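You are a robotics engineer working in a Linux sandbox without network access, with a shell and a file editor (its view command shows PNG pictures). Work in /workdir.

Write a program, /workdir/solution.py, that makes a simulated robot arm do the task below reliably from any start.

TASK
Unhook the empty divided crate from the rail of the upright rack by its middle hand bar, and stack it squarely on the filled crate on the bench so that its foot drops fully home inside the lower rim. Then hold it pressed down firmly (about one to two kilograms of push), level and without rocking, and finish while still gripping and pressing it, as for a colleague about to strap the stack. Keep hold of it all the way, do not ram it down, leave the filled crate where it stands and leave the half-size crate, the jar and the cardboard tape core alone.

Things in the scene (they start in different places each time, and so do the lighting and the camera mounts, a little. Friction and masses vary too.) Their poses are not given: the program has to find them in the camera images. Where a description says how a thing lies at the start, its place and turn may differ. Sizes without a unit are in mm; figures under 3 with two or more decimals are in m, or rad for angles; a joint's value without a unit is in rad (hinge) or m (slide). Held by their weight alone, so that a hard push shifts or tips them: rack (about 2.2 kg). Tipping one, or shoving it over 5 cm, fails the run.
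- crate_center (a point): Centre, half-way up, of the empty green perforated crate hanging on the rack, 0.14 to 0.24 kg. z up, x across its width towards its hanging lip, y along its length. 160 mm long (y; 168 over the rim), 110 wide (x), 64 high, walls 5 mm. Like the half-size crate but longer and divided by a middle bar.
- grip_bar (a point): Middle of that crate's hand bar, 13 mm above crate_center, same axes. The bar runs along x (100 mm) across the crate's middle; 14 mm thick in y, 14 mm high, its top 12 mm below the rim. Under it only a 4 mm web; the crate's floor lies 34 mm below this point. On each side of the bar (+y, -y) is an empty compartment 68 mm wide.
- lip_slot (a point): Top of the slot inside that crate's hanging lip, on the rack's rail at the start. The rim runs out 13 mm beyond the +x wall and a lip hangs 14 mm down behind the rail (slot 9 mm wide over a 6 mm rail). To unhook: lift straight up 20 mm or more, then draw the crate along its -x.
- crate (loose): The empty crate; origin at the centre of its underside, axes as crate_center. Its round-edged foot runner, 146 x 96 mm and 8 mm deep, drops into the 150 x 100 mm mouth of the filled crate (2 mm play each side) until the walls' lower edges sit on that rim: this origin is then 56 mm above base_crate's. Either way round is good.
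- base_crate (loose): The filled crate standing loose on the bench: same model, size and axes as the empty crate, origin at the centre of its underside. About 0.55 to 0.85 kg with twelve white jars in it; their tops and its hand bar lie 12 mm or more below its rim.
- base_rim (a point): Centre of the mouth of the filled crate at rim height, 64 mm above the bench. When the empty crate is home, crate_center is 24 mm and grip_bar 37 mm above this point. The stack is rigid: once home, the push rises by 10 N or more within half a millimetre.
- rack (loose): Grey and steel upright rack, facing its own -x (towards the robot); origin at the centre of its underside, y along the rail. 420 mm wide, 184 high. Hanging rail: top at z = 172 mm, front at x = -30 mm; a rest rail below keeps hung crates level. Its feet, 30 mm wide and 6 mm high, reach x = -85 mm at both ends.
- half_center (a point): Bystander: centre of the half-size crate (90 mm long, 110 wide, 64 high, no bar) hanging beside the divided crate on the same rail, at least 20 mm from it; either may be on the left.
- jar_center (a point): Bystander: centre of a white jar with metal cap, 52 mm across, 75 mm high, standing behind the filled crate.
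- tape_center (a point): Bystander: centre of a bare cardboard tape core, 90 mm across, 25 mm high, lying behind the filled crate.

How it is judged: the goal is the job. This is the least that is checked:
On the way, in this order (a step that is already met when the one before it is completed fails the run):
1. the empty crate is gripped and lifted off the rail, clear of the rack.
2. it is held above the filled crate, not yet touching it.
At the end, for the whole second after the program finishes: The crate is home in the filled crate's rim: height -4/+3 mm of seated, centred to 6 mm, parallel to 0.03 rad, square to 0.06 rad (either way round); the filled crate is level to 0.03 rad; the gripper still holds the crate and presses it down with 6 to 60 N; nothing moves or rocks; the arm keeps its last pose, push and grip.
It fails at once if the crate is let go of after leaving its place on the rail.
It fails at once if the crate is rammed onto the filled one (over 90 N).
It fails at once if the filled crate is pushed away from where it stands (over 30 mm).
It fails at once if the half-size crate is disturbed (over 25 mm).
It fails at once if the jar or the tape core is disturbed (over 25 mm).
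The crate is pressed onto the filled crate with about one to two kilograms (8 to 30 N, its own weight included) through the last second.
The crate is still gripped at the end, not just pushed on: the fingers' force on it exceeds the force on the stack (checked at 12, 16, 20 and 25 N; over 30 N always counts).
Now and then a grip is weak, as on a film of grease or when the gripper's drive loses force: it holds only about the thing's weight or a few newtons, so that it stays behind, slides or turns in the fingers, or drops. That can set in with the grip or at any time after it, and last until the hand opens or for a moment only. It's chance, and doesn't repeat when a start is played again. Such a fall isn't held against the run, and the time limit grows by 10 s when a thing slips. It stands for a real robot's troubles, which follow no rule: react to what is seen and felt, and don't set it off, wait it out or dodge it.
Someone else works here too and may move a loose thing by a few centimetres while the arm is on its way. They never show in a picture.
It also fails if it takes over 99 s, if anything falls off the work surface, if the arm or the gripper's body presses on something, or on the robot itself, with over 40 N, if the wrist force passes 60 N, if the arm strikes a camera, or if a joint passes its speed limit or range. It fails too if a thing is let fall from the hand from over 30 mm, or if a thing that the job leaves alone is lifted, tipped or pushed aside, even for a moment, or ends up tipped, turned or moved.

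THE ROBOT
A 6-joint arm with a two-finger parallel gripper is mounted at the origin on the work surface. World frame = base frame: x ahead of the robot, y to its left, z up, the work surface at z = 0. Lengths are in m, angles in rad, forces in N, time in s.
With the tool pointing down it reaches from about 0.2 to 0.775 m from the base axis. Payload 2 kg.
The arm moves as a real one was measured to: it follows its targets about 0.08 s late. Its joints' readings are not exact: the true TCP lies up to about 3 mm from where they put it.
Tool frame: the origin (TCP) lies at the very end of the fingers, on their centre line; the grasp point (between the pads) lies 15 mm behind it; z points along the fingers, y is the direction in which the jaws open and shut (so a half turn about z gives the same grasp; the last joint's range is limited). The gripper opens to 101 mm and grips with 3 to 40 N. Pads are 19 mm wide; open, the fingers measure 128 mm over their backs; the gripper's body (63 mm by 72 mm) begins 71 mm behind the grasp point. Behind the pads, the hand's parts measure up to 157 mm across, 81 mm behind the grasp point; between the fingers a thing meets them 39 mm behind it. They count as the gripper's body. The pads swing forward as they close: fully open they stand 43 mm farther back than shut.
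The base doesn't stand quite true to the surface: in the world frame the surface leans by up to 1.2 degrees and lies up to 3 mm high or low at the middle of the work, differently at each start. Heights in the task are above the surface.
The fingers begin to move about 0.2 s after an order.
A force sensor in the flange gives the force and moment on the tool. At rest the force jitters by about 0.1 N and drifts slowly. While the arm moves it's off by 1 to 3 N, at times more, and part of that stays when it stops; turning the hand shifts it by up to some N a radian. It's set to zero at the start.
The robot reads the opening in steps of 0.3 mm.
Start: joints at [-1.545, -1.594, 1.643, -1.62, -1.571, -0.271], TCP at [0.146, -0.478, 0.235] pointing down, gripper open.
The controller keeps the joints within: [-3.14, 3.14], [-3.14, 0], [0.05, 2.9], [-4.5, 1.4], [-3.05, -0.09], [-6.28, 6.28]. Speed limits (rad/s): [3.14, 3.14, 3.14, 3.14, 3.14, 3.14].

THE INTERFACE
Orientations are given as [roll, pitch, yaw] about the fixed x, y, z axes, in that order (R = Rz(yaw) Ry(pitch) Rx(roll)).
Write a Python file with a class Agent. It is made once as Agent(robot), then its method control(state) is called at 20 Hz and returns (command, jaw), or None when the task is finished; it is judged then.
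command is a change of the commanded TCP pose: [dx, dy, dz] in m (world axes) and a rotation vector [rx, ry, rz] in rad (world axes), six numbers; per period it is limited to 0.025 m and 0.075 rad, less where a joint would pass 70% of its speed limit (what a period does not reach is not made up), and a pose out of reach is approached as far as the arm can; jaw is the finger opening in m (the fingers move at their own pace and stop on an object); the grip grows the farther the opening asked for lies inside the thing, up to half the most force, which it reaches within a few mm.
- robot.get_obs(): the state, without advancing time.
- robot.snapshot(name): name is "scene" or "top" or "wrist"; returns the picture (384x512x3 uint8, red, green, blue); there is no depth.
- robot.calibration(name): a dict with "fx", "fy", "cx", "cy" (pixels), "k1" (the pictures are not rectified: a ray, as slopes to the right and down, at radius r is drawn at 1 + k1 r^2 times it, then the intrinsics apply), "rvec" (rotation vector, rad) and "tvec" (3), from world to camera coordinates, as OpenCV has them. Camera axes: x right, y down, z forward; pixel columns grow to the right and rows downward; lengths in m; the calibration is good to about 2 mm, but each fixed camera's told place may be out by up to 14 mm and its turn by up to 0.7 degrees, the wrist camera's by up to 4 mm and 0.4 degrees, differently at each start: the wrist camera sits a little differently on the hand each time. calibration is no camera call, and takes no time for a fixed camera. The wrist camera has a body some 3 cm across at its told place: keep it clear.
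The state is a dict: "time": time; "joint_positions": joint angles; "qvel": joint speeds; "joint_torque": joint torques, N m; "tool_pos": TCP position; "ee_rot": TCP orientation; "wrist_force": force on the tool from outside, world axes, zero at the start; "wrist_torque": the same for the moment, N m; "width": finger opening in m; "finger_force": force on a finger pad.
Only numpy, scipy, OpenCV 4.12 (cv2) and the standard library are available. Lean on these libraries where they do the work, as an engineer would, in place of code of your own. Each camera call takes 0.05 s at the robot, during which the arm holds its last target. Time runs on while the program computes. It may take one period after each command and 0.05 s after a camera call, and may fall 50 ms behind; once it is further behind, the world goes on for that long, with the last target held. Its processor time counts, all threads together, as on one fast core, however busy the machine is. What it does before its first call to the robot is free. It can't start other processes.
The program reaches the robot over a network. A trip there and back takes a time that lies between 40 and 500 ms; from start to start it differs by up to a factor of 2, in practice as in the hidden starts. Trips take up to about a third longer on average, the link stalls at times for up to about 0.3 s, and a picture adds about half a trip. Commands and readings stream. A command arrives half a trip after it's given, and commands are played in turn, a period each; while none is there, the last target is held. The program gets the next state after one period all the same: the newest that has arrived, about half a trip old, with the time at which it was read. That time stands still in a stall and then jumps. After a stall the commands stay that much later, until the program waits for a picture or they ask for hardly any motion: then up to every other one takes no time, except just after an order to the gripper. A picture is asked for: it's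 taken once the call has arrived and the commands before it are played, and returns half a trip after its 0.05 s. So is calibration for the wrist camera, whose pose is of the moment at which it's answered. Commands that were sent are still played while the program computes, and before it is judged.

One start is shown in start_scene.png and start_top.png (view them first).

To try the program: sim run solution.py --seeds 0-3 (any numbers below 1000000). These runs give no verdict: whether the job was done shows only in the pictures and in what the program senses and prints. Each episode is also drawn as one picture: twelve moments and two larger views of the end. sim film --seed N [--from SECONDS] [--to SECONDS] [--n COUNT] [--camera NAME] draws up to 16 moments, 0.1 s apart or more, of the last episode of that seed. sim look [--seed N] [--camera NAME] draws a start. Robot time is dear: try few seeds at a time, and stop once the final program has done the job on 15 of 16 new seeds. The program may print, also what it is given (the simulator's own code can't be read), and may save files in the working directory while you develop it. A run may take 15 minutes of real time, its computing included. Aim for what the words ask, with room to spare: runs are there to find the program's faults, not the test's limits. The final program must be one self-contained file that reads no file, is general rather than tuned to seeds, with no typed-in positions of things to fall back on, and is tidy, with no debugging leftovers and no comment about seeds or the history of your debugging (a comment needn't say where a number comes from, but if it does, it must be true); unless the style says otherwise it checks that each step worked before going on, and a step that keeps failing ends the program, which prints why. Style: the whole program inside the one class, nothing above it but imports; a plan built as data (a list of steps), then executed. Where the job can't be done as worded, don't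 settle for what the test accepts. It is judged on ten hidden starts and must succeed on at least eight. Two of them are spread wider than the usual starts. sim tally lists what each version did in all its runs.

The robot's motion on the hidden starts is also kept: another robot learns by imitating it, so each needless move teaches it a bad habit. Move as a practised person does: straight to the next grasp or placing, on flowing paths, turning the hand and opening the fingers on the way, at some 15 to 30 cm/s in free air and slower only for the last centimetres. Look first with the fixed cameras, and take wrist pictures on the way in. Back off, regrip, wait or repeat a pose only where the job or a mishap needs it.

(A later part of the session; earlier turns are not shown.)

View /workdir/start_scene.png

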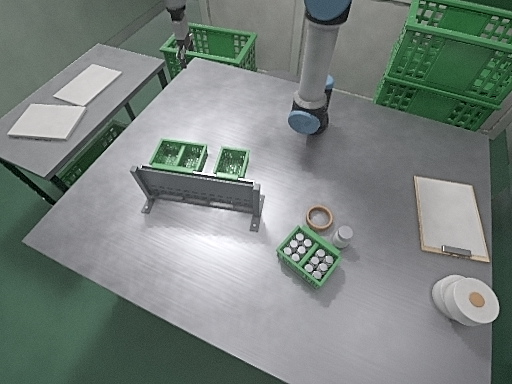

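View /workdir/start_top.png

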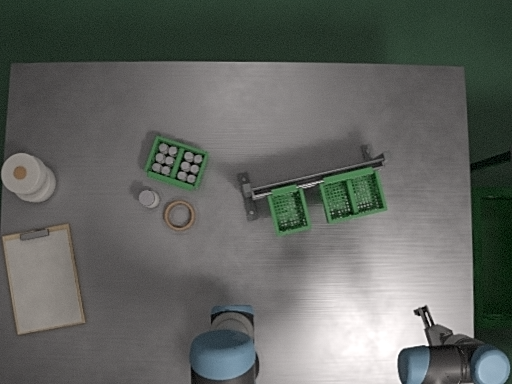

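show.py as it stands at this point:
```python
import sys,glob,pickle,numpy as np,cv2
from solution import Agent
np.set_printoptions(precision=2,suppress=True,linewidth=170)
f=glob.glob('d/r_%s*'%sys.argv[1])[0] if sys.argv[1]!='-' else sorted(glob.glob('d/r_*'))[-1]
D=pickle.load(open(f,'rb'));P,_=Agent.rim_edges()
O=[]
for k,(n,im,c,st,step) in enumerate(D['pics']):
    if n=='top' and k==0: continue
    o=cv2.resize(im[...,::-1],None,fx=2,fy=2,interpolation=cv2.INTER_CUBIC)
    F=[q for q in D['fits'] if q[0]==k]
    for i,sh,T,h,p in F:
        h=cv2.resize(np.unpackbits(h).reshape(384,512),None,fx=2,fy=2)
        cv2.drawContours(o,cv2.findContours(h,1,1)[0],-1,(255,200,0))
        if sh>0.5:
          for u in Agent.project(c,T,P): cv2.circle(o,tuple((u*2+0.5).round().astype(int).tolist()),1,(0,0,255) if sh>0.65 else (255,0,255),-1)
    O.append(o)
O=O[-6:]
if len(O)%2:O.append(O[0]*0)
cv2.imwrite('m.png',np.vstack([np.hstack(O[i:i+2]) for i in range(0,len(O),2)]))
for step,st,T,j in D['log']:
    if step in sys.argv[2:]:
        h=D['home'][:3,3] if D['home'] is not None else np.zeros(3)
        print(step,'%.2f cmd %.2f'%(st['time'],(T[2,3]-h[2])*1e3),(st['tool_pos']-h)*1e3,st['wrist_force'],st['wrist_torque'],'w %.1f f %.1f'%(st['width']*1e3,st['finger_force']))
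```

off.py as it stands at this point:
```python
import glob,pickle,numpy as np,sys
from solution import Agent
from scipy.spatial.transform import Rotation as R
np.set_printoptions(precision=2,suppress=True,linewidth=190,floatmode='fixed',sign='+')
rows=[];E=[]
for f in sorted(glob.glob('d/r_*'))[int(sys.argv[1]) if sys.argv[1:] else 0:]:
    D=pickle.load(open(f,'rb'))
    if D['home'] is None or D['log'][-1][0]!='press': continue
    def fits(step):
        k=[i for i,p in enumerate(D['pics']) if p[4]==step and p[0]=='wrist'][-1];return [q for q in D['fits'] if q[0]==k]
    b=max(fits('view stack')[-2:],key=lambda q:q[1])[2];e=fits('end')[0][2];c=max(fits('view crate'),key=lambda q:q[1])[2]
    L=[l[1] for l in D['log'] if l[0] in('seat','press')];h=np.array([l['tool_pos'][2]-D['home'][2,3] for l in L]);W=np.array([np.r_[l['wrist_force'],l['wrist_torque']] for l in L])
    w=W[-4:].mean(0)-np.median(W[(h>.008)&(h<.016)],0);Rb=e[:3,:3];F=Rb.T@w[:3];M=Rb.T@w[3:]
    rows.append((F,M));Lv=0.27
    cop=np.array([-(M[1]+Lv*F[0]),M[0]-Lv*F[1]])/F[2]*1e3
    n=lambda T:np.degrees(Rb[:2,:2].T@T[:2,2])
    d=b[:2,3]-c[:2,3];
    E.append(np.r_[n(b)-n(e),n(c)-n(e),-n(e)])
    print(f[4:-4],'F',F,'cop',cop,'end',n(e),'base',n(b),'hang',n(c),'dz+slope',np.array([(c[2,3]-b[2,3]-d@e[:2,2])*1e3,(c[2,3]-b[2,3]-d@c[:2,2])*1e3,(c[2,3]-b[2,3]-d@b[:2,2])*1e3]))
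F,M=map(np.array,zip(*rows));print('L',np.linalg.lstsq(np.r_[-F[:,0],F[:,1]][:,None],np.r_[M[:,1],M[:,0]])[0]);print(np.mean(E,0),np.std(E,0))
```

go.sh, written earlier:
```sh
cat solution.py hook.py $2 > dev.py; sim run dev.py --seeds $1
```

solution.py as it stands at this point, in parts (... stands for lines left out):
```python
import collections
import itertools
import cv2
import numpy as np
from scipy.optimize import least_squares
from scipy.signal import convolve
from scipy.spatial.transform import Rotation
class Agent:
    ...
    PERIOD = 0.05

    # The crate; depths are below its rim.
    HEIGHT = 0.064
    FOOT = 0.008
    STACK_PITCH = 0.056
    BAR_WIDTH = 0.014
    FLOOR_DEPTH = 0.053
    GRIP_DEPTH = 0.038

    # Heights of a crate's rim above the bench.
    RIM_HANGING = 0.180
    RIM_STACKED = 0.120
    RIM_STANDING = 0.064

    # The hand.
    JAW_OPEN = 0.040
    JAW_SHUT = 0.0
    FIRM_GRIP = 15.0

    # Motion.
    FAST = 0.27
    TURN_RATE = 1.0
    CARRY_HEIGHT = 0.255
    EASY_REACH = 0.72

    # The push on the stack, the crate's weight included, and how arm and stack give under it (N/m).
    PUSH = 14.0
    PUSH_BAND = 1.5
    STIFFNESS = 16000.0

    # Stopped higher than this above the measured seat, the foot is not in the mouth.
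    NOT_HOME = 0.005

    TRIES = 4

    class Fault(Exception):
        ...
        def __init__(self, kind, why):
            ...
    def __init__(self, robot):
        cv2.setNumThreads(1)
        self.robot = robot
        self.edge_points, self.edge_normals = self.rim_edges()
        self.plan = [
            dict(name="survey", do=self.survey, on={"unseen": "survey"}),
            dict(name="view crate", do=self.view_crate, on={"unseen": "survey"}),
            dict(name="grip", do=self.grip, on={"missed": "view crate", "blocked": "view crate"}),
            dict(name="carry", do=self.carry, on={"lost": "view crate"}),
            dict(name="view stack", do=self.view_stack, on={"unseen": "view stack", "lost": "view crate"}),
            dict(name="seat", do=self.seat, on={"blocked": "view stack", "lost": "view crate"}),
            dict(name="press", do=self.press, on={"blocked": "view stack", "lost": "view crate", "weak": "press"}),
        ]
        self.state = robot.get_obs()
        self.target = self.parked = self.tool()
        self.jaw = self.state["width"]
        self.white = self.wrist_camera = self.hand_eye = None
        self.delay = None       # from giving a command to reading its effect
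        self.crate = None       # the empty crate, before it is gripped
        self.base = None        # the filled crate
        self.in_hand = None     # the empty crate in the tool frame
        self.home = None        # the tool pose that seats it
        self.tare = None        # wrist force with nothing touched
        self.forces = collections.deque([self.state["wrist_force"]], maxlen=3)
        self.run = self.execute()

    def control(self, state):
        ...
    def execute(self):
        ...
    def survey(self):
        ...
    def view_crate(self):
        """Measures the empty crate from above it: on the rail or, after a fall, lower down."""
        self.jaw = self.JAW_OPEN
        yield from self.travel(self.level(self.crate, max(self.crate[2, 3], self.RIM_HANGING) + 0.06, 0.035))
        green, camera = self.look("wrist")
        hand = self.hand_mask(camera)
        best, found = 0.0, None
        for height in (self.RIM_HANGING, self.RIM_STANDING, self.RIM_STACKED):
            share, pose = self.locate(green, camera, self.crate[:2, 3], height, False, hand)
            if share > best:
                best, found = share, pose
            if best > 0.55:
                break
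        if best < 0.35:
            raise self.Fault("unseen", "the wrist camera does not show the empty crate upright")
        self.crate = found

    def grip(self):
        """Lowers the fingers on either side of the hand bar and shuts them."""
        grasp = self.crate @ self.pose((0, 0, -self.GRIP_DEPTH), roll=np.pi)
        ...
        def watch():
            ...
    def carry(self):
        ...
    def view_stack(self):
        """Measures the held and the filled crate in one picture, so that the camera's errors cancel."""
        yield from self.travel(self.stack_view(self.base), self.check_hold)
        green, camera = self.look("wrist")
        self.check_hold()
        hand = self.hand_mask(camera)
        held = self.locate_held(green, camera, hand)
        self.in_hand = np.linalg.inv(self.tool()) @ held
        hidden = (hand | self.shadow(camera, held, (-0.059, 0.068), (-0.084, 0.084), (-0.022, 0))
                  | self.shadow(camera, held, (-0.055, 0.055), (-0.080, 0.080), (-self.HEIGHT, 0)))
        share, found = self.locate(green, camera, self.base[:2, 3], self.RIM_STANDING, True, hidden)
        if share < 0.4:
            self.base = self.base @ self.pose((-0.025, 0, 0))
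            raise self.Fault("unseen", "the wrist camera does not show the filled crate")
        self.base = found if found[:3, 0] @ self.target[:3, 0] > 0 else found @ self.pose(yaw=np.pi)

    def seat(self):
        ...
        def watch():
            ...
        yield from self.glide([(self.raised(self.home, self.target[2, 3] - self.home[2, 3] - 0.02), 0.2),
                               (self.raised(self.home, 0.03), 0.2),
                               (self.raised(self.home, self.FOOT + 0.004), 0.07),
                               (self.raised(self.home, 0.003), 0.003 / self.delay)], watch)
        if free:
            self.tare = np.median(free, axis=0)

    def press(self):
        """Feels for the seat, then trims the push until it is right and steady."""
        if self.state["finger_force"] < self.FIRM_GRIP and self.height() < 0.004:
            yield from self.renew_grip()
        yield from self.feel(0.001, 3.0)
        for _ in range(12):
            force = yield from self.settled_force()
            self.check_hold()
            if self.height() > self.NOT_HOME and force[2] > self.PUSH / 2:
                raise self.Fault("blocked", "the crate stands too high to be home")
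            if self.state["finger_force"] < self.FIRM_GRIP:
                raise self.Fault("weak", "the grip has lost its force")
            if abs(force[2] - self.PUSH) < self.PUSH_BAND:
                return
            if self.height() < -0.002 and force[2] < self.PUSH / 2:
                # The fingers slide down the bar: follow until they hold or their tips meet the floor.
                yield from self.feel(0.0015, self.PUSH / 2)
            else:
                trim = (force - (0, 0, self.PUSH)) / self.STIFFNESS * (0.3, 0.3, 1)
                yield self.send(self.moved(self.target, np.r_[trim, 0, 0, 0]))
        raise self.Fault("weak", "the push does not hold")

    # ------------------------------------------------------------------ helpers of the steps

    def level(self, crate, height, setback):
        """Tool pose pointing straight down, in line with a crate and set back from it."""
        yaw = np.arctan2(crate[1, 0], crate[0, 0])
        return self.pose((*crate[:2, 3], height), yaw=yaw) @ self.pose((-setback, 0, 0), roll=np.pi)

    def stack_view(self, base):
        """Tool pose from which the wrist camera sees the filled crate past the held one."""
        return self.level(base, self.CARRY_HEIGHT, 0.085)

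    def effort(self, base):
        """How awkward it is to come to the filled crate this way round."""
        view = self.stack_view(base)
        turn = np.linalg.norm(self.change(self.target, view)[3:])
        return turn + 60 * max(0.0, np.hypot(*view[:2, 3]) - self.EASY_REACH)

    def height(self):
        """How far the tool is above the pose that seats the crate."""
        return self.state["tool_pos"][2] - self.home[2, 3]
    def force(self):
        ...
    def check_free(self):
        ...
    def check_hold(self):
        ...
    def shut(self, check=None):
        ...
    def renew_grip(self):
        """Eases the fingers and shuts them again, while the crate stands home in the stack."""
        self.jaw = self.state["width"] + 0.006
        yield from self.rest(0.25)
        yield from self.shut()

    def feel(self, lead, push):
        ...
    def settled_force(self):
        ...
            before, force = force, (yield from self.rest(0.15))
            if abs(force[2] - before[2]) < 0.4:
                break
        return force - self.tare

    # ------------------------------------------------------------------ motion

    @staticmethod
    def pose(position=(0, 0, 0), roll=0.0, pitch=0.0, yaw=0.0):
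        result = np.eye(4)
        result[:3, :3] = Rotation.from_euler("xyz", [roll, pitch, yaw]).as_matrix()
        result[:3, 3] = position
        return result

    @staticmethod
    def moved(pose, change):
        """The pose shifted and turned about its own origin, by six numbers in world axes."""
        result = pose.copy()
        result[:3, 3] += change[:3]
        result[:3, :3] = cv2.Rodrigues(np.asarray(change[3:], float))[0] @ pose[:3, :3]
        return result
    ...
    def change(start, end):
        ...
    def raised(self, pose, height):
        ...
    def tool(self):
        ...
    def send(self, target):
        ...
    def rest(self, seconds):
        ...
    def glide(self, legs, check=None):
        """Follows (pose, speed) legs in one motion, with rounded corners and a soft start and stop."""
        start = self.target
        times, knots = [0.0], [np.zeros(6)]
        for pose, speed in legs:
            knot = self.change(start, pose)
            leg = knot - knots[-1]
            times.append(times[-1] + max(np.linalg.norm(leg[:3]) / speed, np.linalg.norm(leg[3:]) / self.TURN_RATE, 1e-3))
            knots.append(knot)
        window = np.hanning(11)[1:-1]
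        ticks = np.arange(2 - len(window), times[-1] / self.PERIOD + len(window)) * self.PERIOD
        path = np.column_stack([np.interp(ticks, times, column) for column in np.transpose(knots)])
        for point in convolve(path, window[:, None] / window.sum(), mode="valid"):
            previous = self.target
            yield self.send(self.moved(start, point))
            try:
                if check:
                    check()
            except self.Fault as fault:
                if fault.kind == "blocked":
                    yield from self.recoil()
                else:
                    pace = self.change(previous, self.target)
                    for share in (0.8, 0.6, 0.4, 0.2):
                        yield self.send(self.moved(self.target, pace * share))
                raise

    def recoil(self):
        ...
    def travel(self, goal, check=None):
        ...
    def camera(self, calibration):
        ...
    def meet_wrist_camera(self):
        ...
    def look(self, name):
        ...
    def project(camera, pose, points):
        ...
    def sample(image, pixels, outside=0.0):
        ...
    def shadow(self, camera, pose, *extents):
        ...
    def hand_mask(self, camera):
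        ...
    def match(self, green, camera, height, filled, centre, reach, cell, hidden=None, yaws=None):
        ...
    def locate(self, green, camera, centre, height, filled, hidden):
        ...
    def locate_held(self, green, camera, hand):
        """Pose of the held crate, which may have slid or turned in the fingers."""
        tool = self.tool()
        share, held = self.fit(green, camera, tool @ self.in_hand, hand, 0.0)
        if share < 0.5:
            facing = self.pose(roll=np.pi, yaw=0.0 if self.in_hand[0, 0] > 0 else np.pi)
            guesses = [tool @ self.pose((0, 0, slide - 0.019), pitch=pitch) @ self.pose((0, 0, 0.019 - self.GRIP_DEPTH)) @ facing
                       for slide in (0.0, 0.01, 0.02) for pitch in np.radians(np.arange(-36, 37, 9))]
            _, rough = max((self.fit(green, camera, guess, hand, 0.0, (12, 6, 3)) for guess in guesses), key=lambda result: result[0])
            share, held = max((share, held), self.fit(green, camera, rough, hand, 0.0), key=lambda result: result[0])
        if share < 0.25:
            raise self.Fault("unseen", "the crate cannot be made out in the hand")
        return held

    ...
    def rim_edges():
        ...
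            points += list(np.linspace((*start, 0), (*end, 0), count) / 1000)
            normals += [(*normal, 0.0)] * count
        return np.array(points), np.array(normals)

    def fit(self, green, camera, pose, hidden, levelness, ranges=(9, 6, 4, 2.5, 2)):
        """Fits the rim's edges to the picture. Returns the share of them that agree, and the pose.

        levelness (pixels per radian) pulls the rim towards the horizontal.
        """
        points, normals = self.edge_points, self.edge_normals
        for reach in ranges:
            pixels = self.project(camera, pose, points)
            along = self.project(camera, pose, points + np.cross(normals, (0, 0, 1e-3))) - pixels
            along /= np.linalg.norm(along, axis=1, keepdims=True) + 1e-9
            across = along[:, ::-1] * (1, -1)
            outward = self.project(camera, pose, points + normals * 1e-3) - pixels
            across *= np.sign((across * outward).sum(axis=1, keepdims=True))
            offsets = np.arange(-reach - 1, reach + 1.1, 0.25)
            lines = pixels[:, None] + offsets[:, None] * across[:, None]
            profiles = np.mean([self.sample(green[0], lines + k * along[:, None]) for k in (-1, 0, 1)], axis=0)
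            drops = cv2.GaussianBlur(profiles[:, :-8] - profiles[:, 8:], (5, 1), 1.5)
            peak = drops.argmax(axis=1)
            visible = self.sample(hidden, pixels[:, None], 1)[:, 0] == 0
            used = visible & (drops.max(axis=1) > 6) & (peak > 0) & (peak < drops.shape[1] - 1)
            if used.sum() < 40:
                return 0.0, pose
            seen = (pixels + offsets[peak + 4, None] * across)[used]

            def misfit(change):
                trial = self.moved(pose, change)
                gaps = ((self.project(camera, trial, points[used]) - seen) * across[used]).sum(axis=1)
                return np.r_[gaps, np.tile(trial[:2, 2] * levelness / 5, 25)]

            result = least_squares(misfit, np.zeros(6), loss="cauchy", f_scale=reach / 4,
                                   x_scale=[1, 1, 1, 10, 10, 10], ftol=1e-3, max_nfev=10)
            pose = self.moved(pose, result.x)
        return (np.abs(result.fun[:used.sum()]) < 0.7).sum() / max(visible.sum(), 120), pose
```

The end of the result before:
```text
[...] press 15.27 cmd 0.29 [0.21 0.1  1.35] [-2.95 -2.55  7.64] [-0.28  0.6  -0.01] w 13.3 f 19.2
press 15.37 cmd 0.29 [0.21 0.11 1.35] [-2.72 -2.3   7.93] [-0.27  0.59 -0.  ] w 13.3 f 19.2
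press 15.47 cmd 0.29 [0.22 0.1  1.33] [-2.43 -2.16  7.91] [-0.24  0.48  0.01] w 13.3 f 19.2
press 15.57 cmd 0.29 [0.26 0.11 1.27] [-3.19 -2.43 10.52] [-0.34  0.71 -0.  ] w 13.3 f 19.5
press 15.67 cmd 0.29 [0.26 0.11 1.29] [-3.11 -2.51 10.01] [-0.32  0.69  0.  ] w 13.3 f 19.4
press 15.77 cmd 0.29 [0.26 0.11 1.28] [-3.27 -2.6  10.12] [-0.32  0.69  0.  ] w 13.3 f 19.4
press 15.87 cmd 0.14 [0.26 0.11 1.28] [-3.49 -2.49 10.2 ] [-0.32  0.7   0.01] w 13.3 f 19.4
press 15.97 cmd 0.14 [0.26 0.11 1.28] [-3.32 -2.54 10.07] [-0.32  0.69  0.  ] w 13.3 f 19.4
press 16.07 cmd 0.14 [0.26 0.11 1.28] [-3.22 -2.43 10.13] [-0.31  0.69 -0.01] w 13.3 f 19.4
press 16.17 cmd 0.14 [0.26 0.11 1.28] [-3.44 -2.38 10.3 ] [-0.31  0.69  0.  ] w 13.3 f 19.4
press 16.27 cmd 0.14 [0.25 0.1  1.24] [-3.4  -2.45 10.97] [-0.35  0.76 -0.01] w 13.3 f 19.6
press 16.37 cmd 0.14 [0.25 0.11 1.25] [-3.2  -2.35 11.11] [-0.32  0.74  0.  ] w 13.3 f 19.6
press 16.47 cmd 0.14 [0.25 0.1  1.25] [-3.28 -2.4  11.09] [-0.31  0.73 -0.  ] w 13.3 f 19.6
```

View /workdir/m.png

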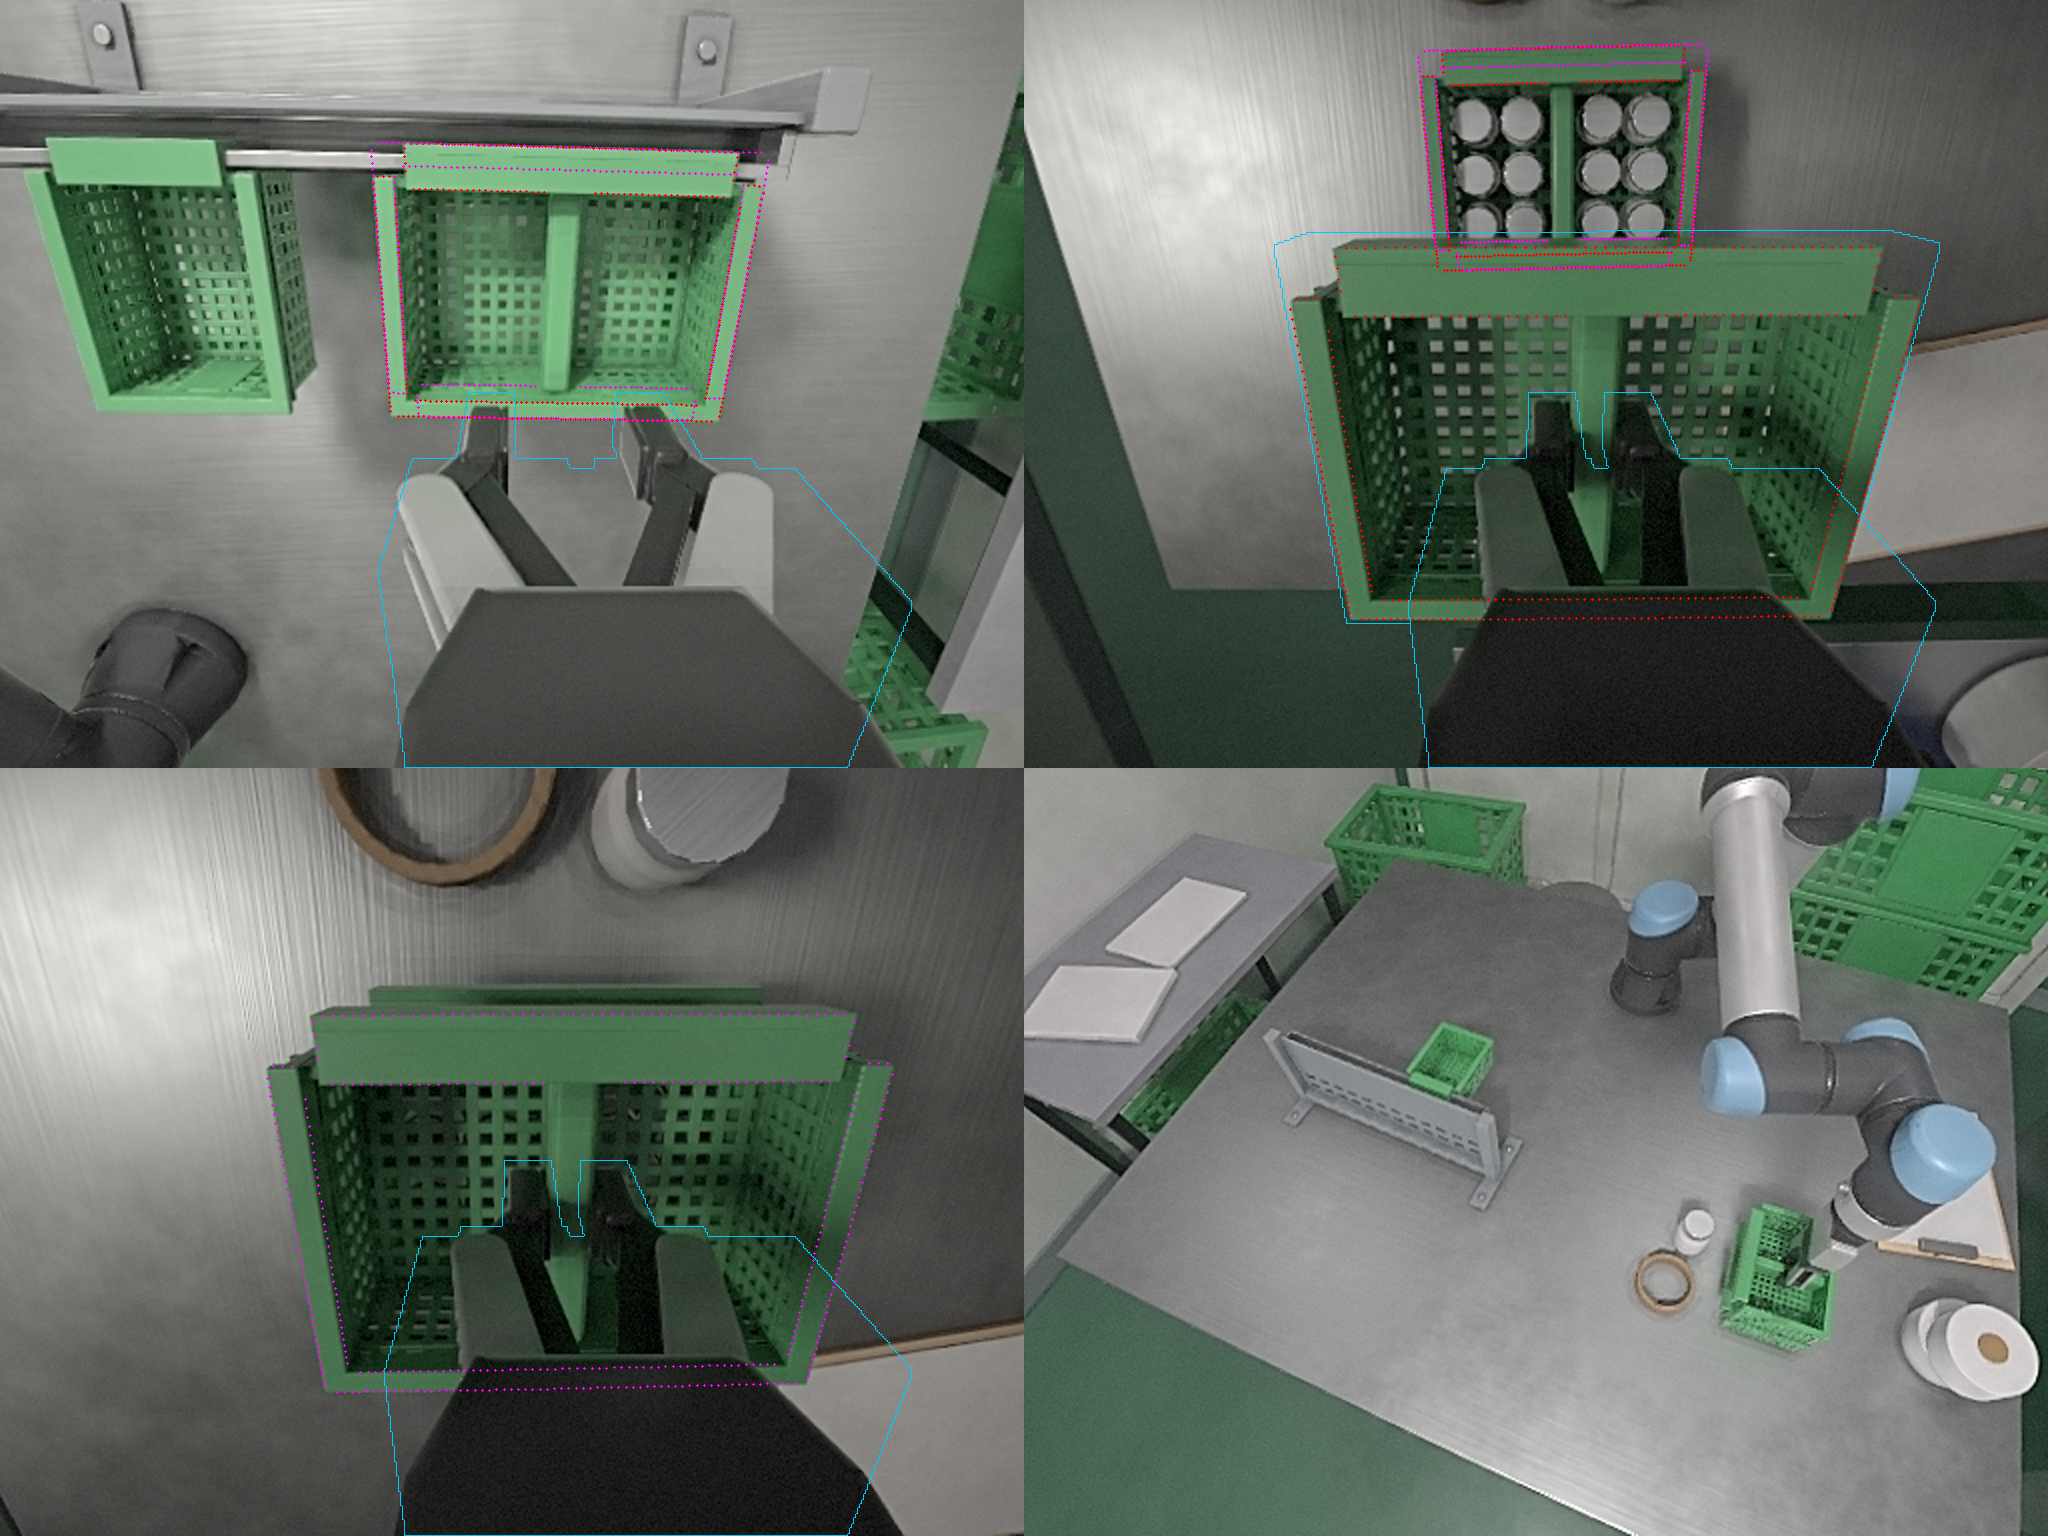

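```bash
cd /workdir; python3 - <<'E'
s=open('solution.py').read()
def rep(a,b):
    global s
    assert a in s,a
    s=s.replace(a,b)
rep("STIFFNESS = 16000.0","STIFFNESS = 13500.0")
rep("FIRM_GRIP = 15.0","FIRM_GRIP = 14.0")
rep("EASY_REACH = 0.72","EASY_REACH = 0.735")
rep("    FLOOR_DEPTH = 0.053\n","    BAR_DEPTH = 0.019\n")
rep("slide - 0.019","slide - self.BAR_DEPTH"); rep("0.019 - self.GRIP","self.BAR_DEPTH - self.GRIP")
rep('''"lost": "view crate", "weak": "press"}),
''','''"lost": "view crate", "weak": "press"}),
            dict(name="confirm", do=self.confirm, on={"blocked": "view stack", "unseen": "confirm", "weak": "press"}),
''')
a=s.index("    def press(self):");b=s.index("    # ------------------------------------------------------------------ helpers")
s=s[:a]+'''    def press(self):
        """Feels for the seat, then trims the push until it is right and steady."""
        yield from self.feel(0.0009, 4.5)
        before = -np.inf
        for _ in range(10):
            force = yield from self.settled_force()
            self.check_hold()
            push = force[2]
            if self.height() > self.NOT_HOME and push > self.PUSH / 2:
                raise self.Fault("blocked", "the crate stands too high to be home")
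            if abs(push - self.PUSH) < self.PUSH_BAND:
                if self.state["finger_force"] > self.FIRM_GRIP:
                    return
                yield from self.renew_grip()
            elif before < self.PUSH - 3 and push < before + (self.PUSH - before) / 4:
                # The fingers slide down the bar: follow until they hold or their tips meet the crate's floor.
                yield from self.feel(0.0012, max(push, before) + 3)
                push = -np.inf
            else:
                trim = (force - (0, 0, self.PUSH)) / self.STIFFNESS * (0.3, 0.3, 1)
                yield self.send(self.moved(self.target, np.r_[trim, 0, 0, 0]))
            before = push
        raise self.Fault("weak", "the push does not hold")

    def confirm(self):
        """Checks, without moving, that the crate itself lies low and flat, and that push and grip last."""
        green, camera = self.look("wrist")
        held = self.locate_held(green, camera, self.hand_mask(camera))
        self.in_hand = np.linalg.inv(self.tool()) @ held
        stacked = np.linalg.inv(self.base) @ held
        if stacked[2, 3] - self.STACK_PITCH > self.FOOT / 2 or np.hypot(*stacked[:2, 2]) > 0.04:
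            raise self.Fault("blocked", "the foot is caught on the rim")
        push = ((yield from self.rest(0.2)) - self.tare)[2]
        if abs(push - self.PUSH) > 2 * self.PUSH_BAND or self.state["finger_force"] < self.FIRM_GRIP:
            raise self.Fault("weak", "push or grip has faded")

'''+s[b:]
rep('''            elif before < self.PUSH - 3 and''','''            elif before is not None and before < self.PUSH - 3 and''')
rep("        before = -np.inf\n        for _ in range(10):\n            force = yield from self.settled","        before = None\n        for _ in range(10):\n            force = yield from self.settled")
rep("push = -np.inf","push = None")
rep('''"""Eases the fingers and shuts them again, while the crate stands home in the stack."""
        self.jaw = self.state["width"] + 0.006
        yield from self.rest(0.25)''','''"""Eases the fingers and shuts them again, while their tips keep the crate pinned in the stack."""
        self.jaw = self.state["width"] + 0.005
        yield from self.rest(0.25)''')
# resync, tilt prior
rep('''        green, camera = self.look("wrist")
        hand = self.hand_mask(camera)
        best''','''        green, camera = self.glance()
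        hand = self.hand_mask(camera)
        best''')
rep('''        green, camera = self.look("wrist")
        self.check_hold()''','''        green, camera = self.glance()
        self.check_hold()''')
rep('''    @staticmethod
    def project(''','''    def glance(self):
        """A wrist picture in free air, where the arm also shows whether it has reached its target."""
        seen = self.look("wrist")
        if np.abs(self.change(self.target, self.tool())).max() > 0.001:
            self.target = self.tool()
        return seen

    @staticmethod
    def project(''')
rep('''        self.crate = found

''','''        self.crate = found
        if np.hypot(*found[:2, 2]) < 0.03:
            self.lean = found[:2, 2]

''')
rep("        self.crate = None  ","        self.lean = np.zeros(2) # of the bench, as the empty crate shows it\n        self.crate = None  ")
rep("np.tile(trial[:2, 2] * levelness / 5, 25)","np.tile((trial[:2, 2] - self.lean) * levelness / 5, 25)")
rep("pulls the rim towards the horizontal","pulls the rim parallel to the bench")
rep('''        self.base = found if found[:3, 0] @ self.target[:3, 0] > 0 else found @ self.pose(yaw=np.pi)
''','''        shift = (found[:2, 3] - self.base[:2, 3]) @ self.target[:2, 0]
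        self.base = found if found[:3, 0] @ self.target[:3, 0] > 0 else found @ self.pose(yaw=np.pi)
        if abs(shift) > 0.05:
            raise self.Fault("unseen", "the filled crate has been moved half out of view")
''')
rep('''            leg = knot - knots[-1]
''','''            leg = knot - knots[-1]
            # Near full stretch the elbow would have to turn too fast.
            speed = min(speed, max(0.08, 3.5 * (0.79 - np.hypot(*pose[:2, 3]))))
''')
open('solution.py','w').write(s)
E
cat > x_inj.py <<'E'
Dev=Agent
class Agent(Dev):
    done=False; n=0
    def view_stack(s):
        yield from super().view_stack()
        if MODE[0]=='off' and not s.done: s.done=True; s.base=s.base@s.pose(MODE[1])
    def control(s,st):
        r=super().control(st)
        if r is None: return r
        c,j=r
        if MODE[0]=='stay' and s.step=='carry' and not s.done:
            s.n+=1
            if s.n<16: j=0.017
            else: s.done=True
        if MODE[0]=='drop' and s.step=='carry' and not s.done:
            s.n+=1
            if MODE[1]<s.n<MODE[1]+6: j=0.02
            if s.n>MODE[1]+6: s.done=True
        if MODE[0]=='weak' and not s.done and (s.step=='press' or s.step=='seat' and s.height()<0.008):
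            if j>0.015: s.done=True
            else: j=MODE[1]
        return c,j
E
t(){ (echo "MODE=$2"; cat x_inj.py) > x.py; echo "== $2"; sh go.sh $1 x.py | grep -v -e drawn -e printed: -e 'end F' -e survey -e ' run$'; }
t 13 "('off',(0.007,0,0))"; t 14 "('off',(0.01,0.03,0))"; t 15 "('stay',)"; t 16 "('drop',45)"; t 17 "('weak',0.0136)"
```

```text
== ('off',(0.007,0,0))
seed 13: ran (31.05 s, 0.48 s of it while the program computed)
  peaks (forces smoothed over 0.04 s; joint_speed as a share of its limit): {'wrist_N': 15.69, 'joint_speed': 0.2}
      view crate 0.2-3.8 [427.28, -249.63, 179.09, -0.13, 0.16, -24.72]
      grip 3.8-6.1 (0.013348, 18.1)
    'carry' at 7.5 s: the crate has slipped out of the fingers
      view crate 7.5-8.9 [426.98, -252.31, 178.81, -0.11, 0.23, -24.47]
      grip 8.9-11.4 (0.013348, 18.1)
      carry 11.4-14.3 
      view stack 14.3-15.2 ([-0.73, 2.64, -37.76, 179.79, -0.13, -0.1], [579.63, 193.97, 67.94, 0.34, -0.3, 62.86])
    'seat' at 18.2 s: the foot has met the rim
      view stack 18.2-20.8 ([-1.96, 2.62, -37.77, 179.9, 3.37, -0.07], [576.51, 187.74, 67.55, 0.41, -0.4, 62.91])
      seat 20.8-24.0 
      press 24.0-26.9 ('dz', 1.55, 'F', [-3.7, -1.2, 13.8], 'M', [-0.27, 1.12, 0.1], 0.013348, 19.7)
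      confirm 26.9-27.9 
    The crate is home and pressed down.
      shares [0.61, 0.46, 0.6, 0.47, 0.66, 0.82, 0.6, 0.59, 0.87, 0.6, 0.58] 2143900_16330
      end in hand 0.59 [-2.0, 2.69, -37.83, -180.0, 3.52, -0.07] rel base [0.04, -0.22, 57.61, 0.01, -0.19, 0.01]
== ('off',(0.01,0.03,0))
seed 14: ran (22.32 s, 0.34 s of it while the program computed)
  peaks (forces smoothed over 0.04 s; joint_speed as a share of its limit): {'wrist_N': 32.76, 'joint_speed': 0.18}
      view crate 0.1-3.5 [571.31, -219.44, 180.76, -0.31, -0.7, 11.72]
      grip 3.5-5.6 (0.013348, 18.4)
      carry 5.6-8.5 
      view stack 8.5-9.1 ([-0.41, 1.8, -37.69, -179.64, -0.0, 0.18], [537.34, 264.68, 64.56, -0.15, -0.39, 76.28])
    'seat' at 11.7 s: the foot has met the rim
      view stack 11.7-14.1 ([-0.39, 1.95, -37.75, -179.31, 0.13, 0.18], [564.24, 247.75, 64.62, 0.12, -0.41, 76.26])
      seat 14.1-16.9 
      press 16.9-19.2 ('dz', 0.82, 'F', [-3.4, 0.0, 13.1], 'M', [-0.01, 1.24, -0.03], 0.013348, 19.5)
      confirm 19.2-19.9 
    The crate is home and pressed down.
      shares [0.81, 0.56, 0.72, 0.87, 0.62, 0.72, 0.83, 0.64, 0.7] 2144332_17268
      end in hand 0.69 [-0.32, 1.78, -37.57, -179.3, -0.67, 0.2] rel base [0.34, 0.1, 56.63, -0.07, 0.76, -0.02]
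== ('stay',)
seed 15: ran (26.42 s, 0.33 s of it while the program computed)
  peaks (forces smoothed over 0.04 s; joint_speed as a share of its limit): {'wrist_N': 12.88, 'joint_speed': 0.3}
      view crate 0.2-5.4 [495.95, 323.44, 183.04, 1.03, 0.25, -26.62]
      grip 5.4-7.7 (0.013348, 18.3)
    'carry' at 9.4 s: the crate has slipped out of the fingers
      view crate 9.4-11.1 [497.36, 325.83, 182.77, 1.21, -0.08, -26.92]
      grip 11.1-14.0 (0.013348, 18.3)
      carry 14.0-17.5 
      view stack 17.5-18.3 ([0.41, -2.99, -37.88, -179.8, -0.35, 0.17], [641.24, -186.82, 61.71, 1.22, -0.18, 22.19])
      seat 18.3-21.4 
      press 21.4-22.6 ('dz', 2.89, 'F', [-4.8, 2.6, 14.4], 'M', [0.89, 1.46, 0.08], 0.013348, 19.6)
      confirm 22.6-23.5 
    The crate is home and pressed down.
      shares [0.79, 0.55, 0.75, 0.58, 0.67, 0.61, 0.79, 0.65] 2144559_18162
      end in hand 0.65 [0.49, -3.1, -37.93, 179.97, -0.76, 0.19] rel base [0.22, 0.18, 58.95, -0.28, 0.37, -0.0]
== ('drop',45)
seed 16: stopped at 18.45 s: the force at the wrist passed 60 N (18.45 s, 0.44 s of it while the program computed)
  peaks (forces smoothed over 0.04 s; joint_speed as a share of its limit): {'wrist_N': 63.19, 'joint_speed': 0.25}
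      view crate 0.2-3.6 [474.33, -312.58, 185.04, -0.42, 0.14, 3.03]
      grip 3.6-5.8 (0.013348, 18.2)
    'carry' at 7.1 s: the crate has slipped out of the fingers
      view crate 7.1-8.4 [474.21, -312.74, 184.9, -0.59, 0.11, 3.03]
      grip 8.4-10.9 (0.013348, 18.2)
    'carry' at 13.0 s: the crate has slipped out of the fingers
      view crate 13.0-15.0 [458.13, -90.67, 75.3, 0.74, 3.56, -87.07]
== ('weak',0.0136)
seed 17: ran (24.03 s, 0.28 s of it while the program computed)
  peaks (forces smoothed over 0.04 s; joint_speed as a share of its limit): {'wrist_N': 14.0, 'joint_speed': 0.27}
      view crate 0.2-5.0 [468.74, 133.05, 183.31, 0.68, -0.84, 9.76]
      grip 5.0-7.4 (0.013348, 18.3)
      carry 7.4-10.1 
      view stack 10.1-11.0 ([-0.44, -0.31, -37.7, 179.53, -0.16, 0.12], [565.66, -307.96, 64.71, 0.83, 0.28, -51.2])
      seat 11.0-14.3 
      press 14.3-19.9 ('dz', 0.17, 'F', [-3.6, 2.1, 12.5], 'M', [0.61, 1.07, 0.0], 0.013348, 19.6)
      confirm 19.9-20.9 
    The crate is home and pressed down.
      shares [0.85, 0.56, 0.68, 0.67, 0.87, 0.68] 2145014_19840
      end in hand 0.67 [-0.57, -0.38, -38.97, 178.88, 0.13, 0.24] rel base [-0.0, 0.03, 57.44, -0.64, -0.37, -0.12]
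```

```bash
cd /workdir; sim film --seed 16 --from 12 --to 18.4 --n 12; ls -t pics | head -3; python3 show.py 2144559_18162 press | awk 'NR%2'; cp m.png m0.png; python3 off.py -4; cp pics/$(ls -t pics | grep _16 | sed -n 2p) m1.png;  cp pics/$(ls -t pics | head -1) m2.png
```

View /workdir/m0.png

View /workdir/m1.png

```text
picture: /workdir/pics/part_0_16.png
part_0_16.png
film_22_17.png
film_21_16.png
press 21.38 cmd 2.89 [-0.14  0.09  4.84] [-2.97 -1.06 -1.08] [ 0.03 -0.1   0.03] w 13.3 f 17.6
press 21.48 cmd 2.68 [-0.15  0.08  4.12] [-2.48 -0.88 -1.42] [ 0.02 -0.09  0.02] w 13.3 f 17.6
press 21.57 cmd 2.46 [-0.13  0.08  3.49] [-2.4  -0.99 -0.14] [ 0.08 -0.09  0.04] w 13.3 f 17.8
press 21.68 cmd 2.24 [-0.06  0.15  3.15] [-3.22 -0.13  1.43] [0.34 0.08 0.02] w 13.3 f 18.1
press 21.77 cmd 2.03 [-0.04  0.17  3.09] [-3.9   0.33  2.68] [0.42 0.35 0.03] w 13.3 f 18.2
press 21.88 cmd 1.92 [-0.04  0.16  3.07] [-4.19  0.86  3.52] [0.46 0.44 0.03] w 13.3 f 18.3
press 21.98 cmd 1.92 [-0.03  0.16  3.02] [-5.25  1.07  5.72] [0.61 0.75 0.03] w 13.3 f 18.6
press 22.07 cmd 1.92 [-0.    0.15  2.99] [-6.25  1.48  7.86] [0.76 1.07 0.04] w 13.3 f 18.9
press 22.18 cmd 1.92 [0.05 0.11 2.95] [-6.67  1.6   9.56] [0.8  1.19 0.06] w 13.3 f 19.2
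press 22.27 cmd 1.92 [0.11 0.07 2.91] [-6.96  1.22 11.73] [0.86 1.35 0.05] w 13.3 f 19.5
press 22.38 cmd 1.92 [0.17 0.04 2.89] [-7.31  1.58 12.93] [0.88 1.44 0.05] w 13.3 f 19.6
press 22.48 cmd 1.92 [0.17 0.03 2.89] [-7.26  1.62 12.78] [0.88 1.45 0.04] w 13.3 f 19.6
press 22.57 cmd 1.92 [0.17 0.03 2.89] [-7.1   1.78 12.54] [0.89 1.45 0.06] w 13.3 f 19.6
Traceback (most recent call last):
  File "/workdir/off.py", line 20, in <module>
    F,M=map(np.array,zip(*rows));print('L',np.linalg.lstsq(np.r_[-F[:,0],F[:,1]][:,None],np.r_[M[:,1],M[:,0]])[0]);print(np.mean(E,0),np.std(E,0))
    ^^^
ValueError: not enough values to unpack (expected 2, got 0)
```

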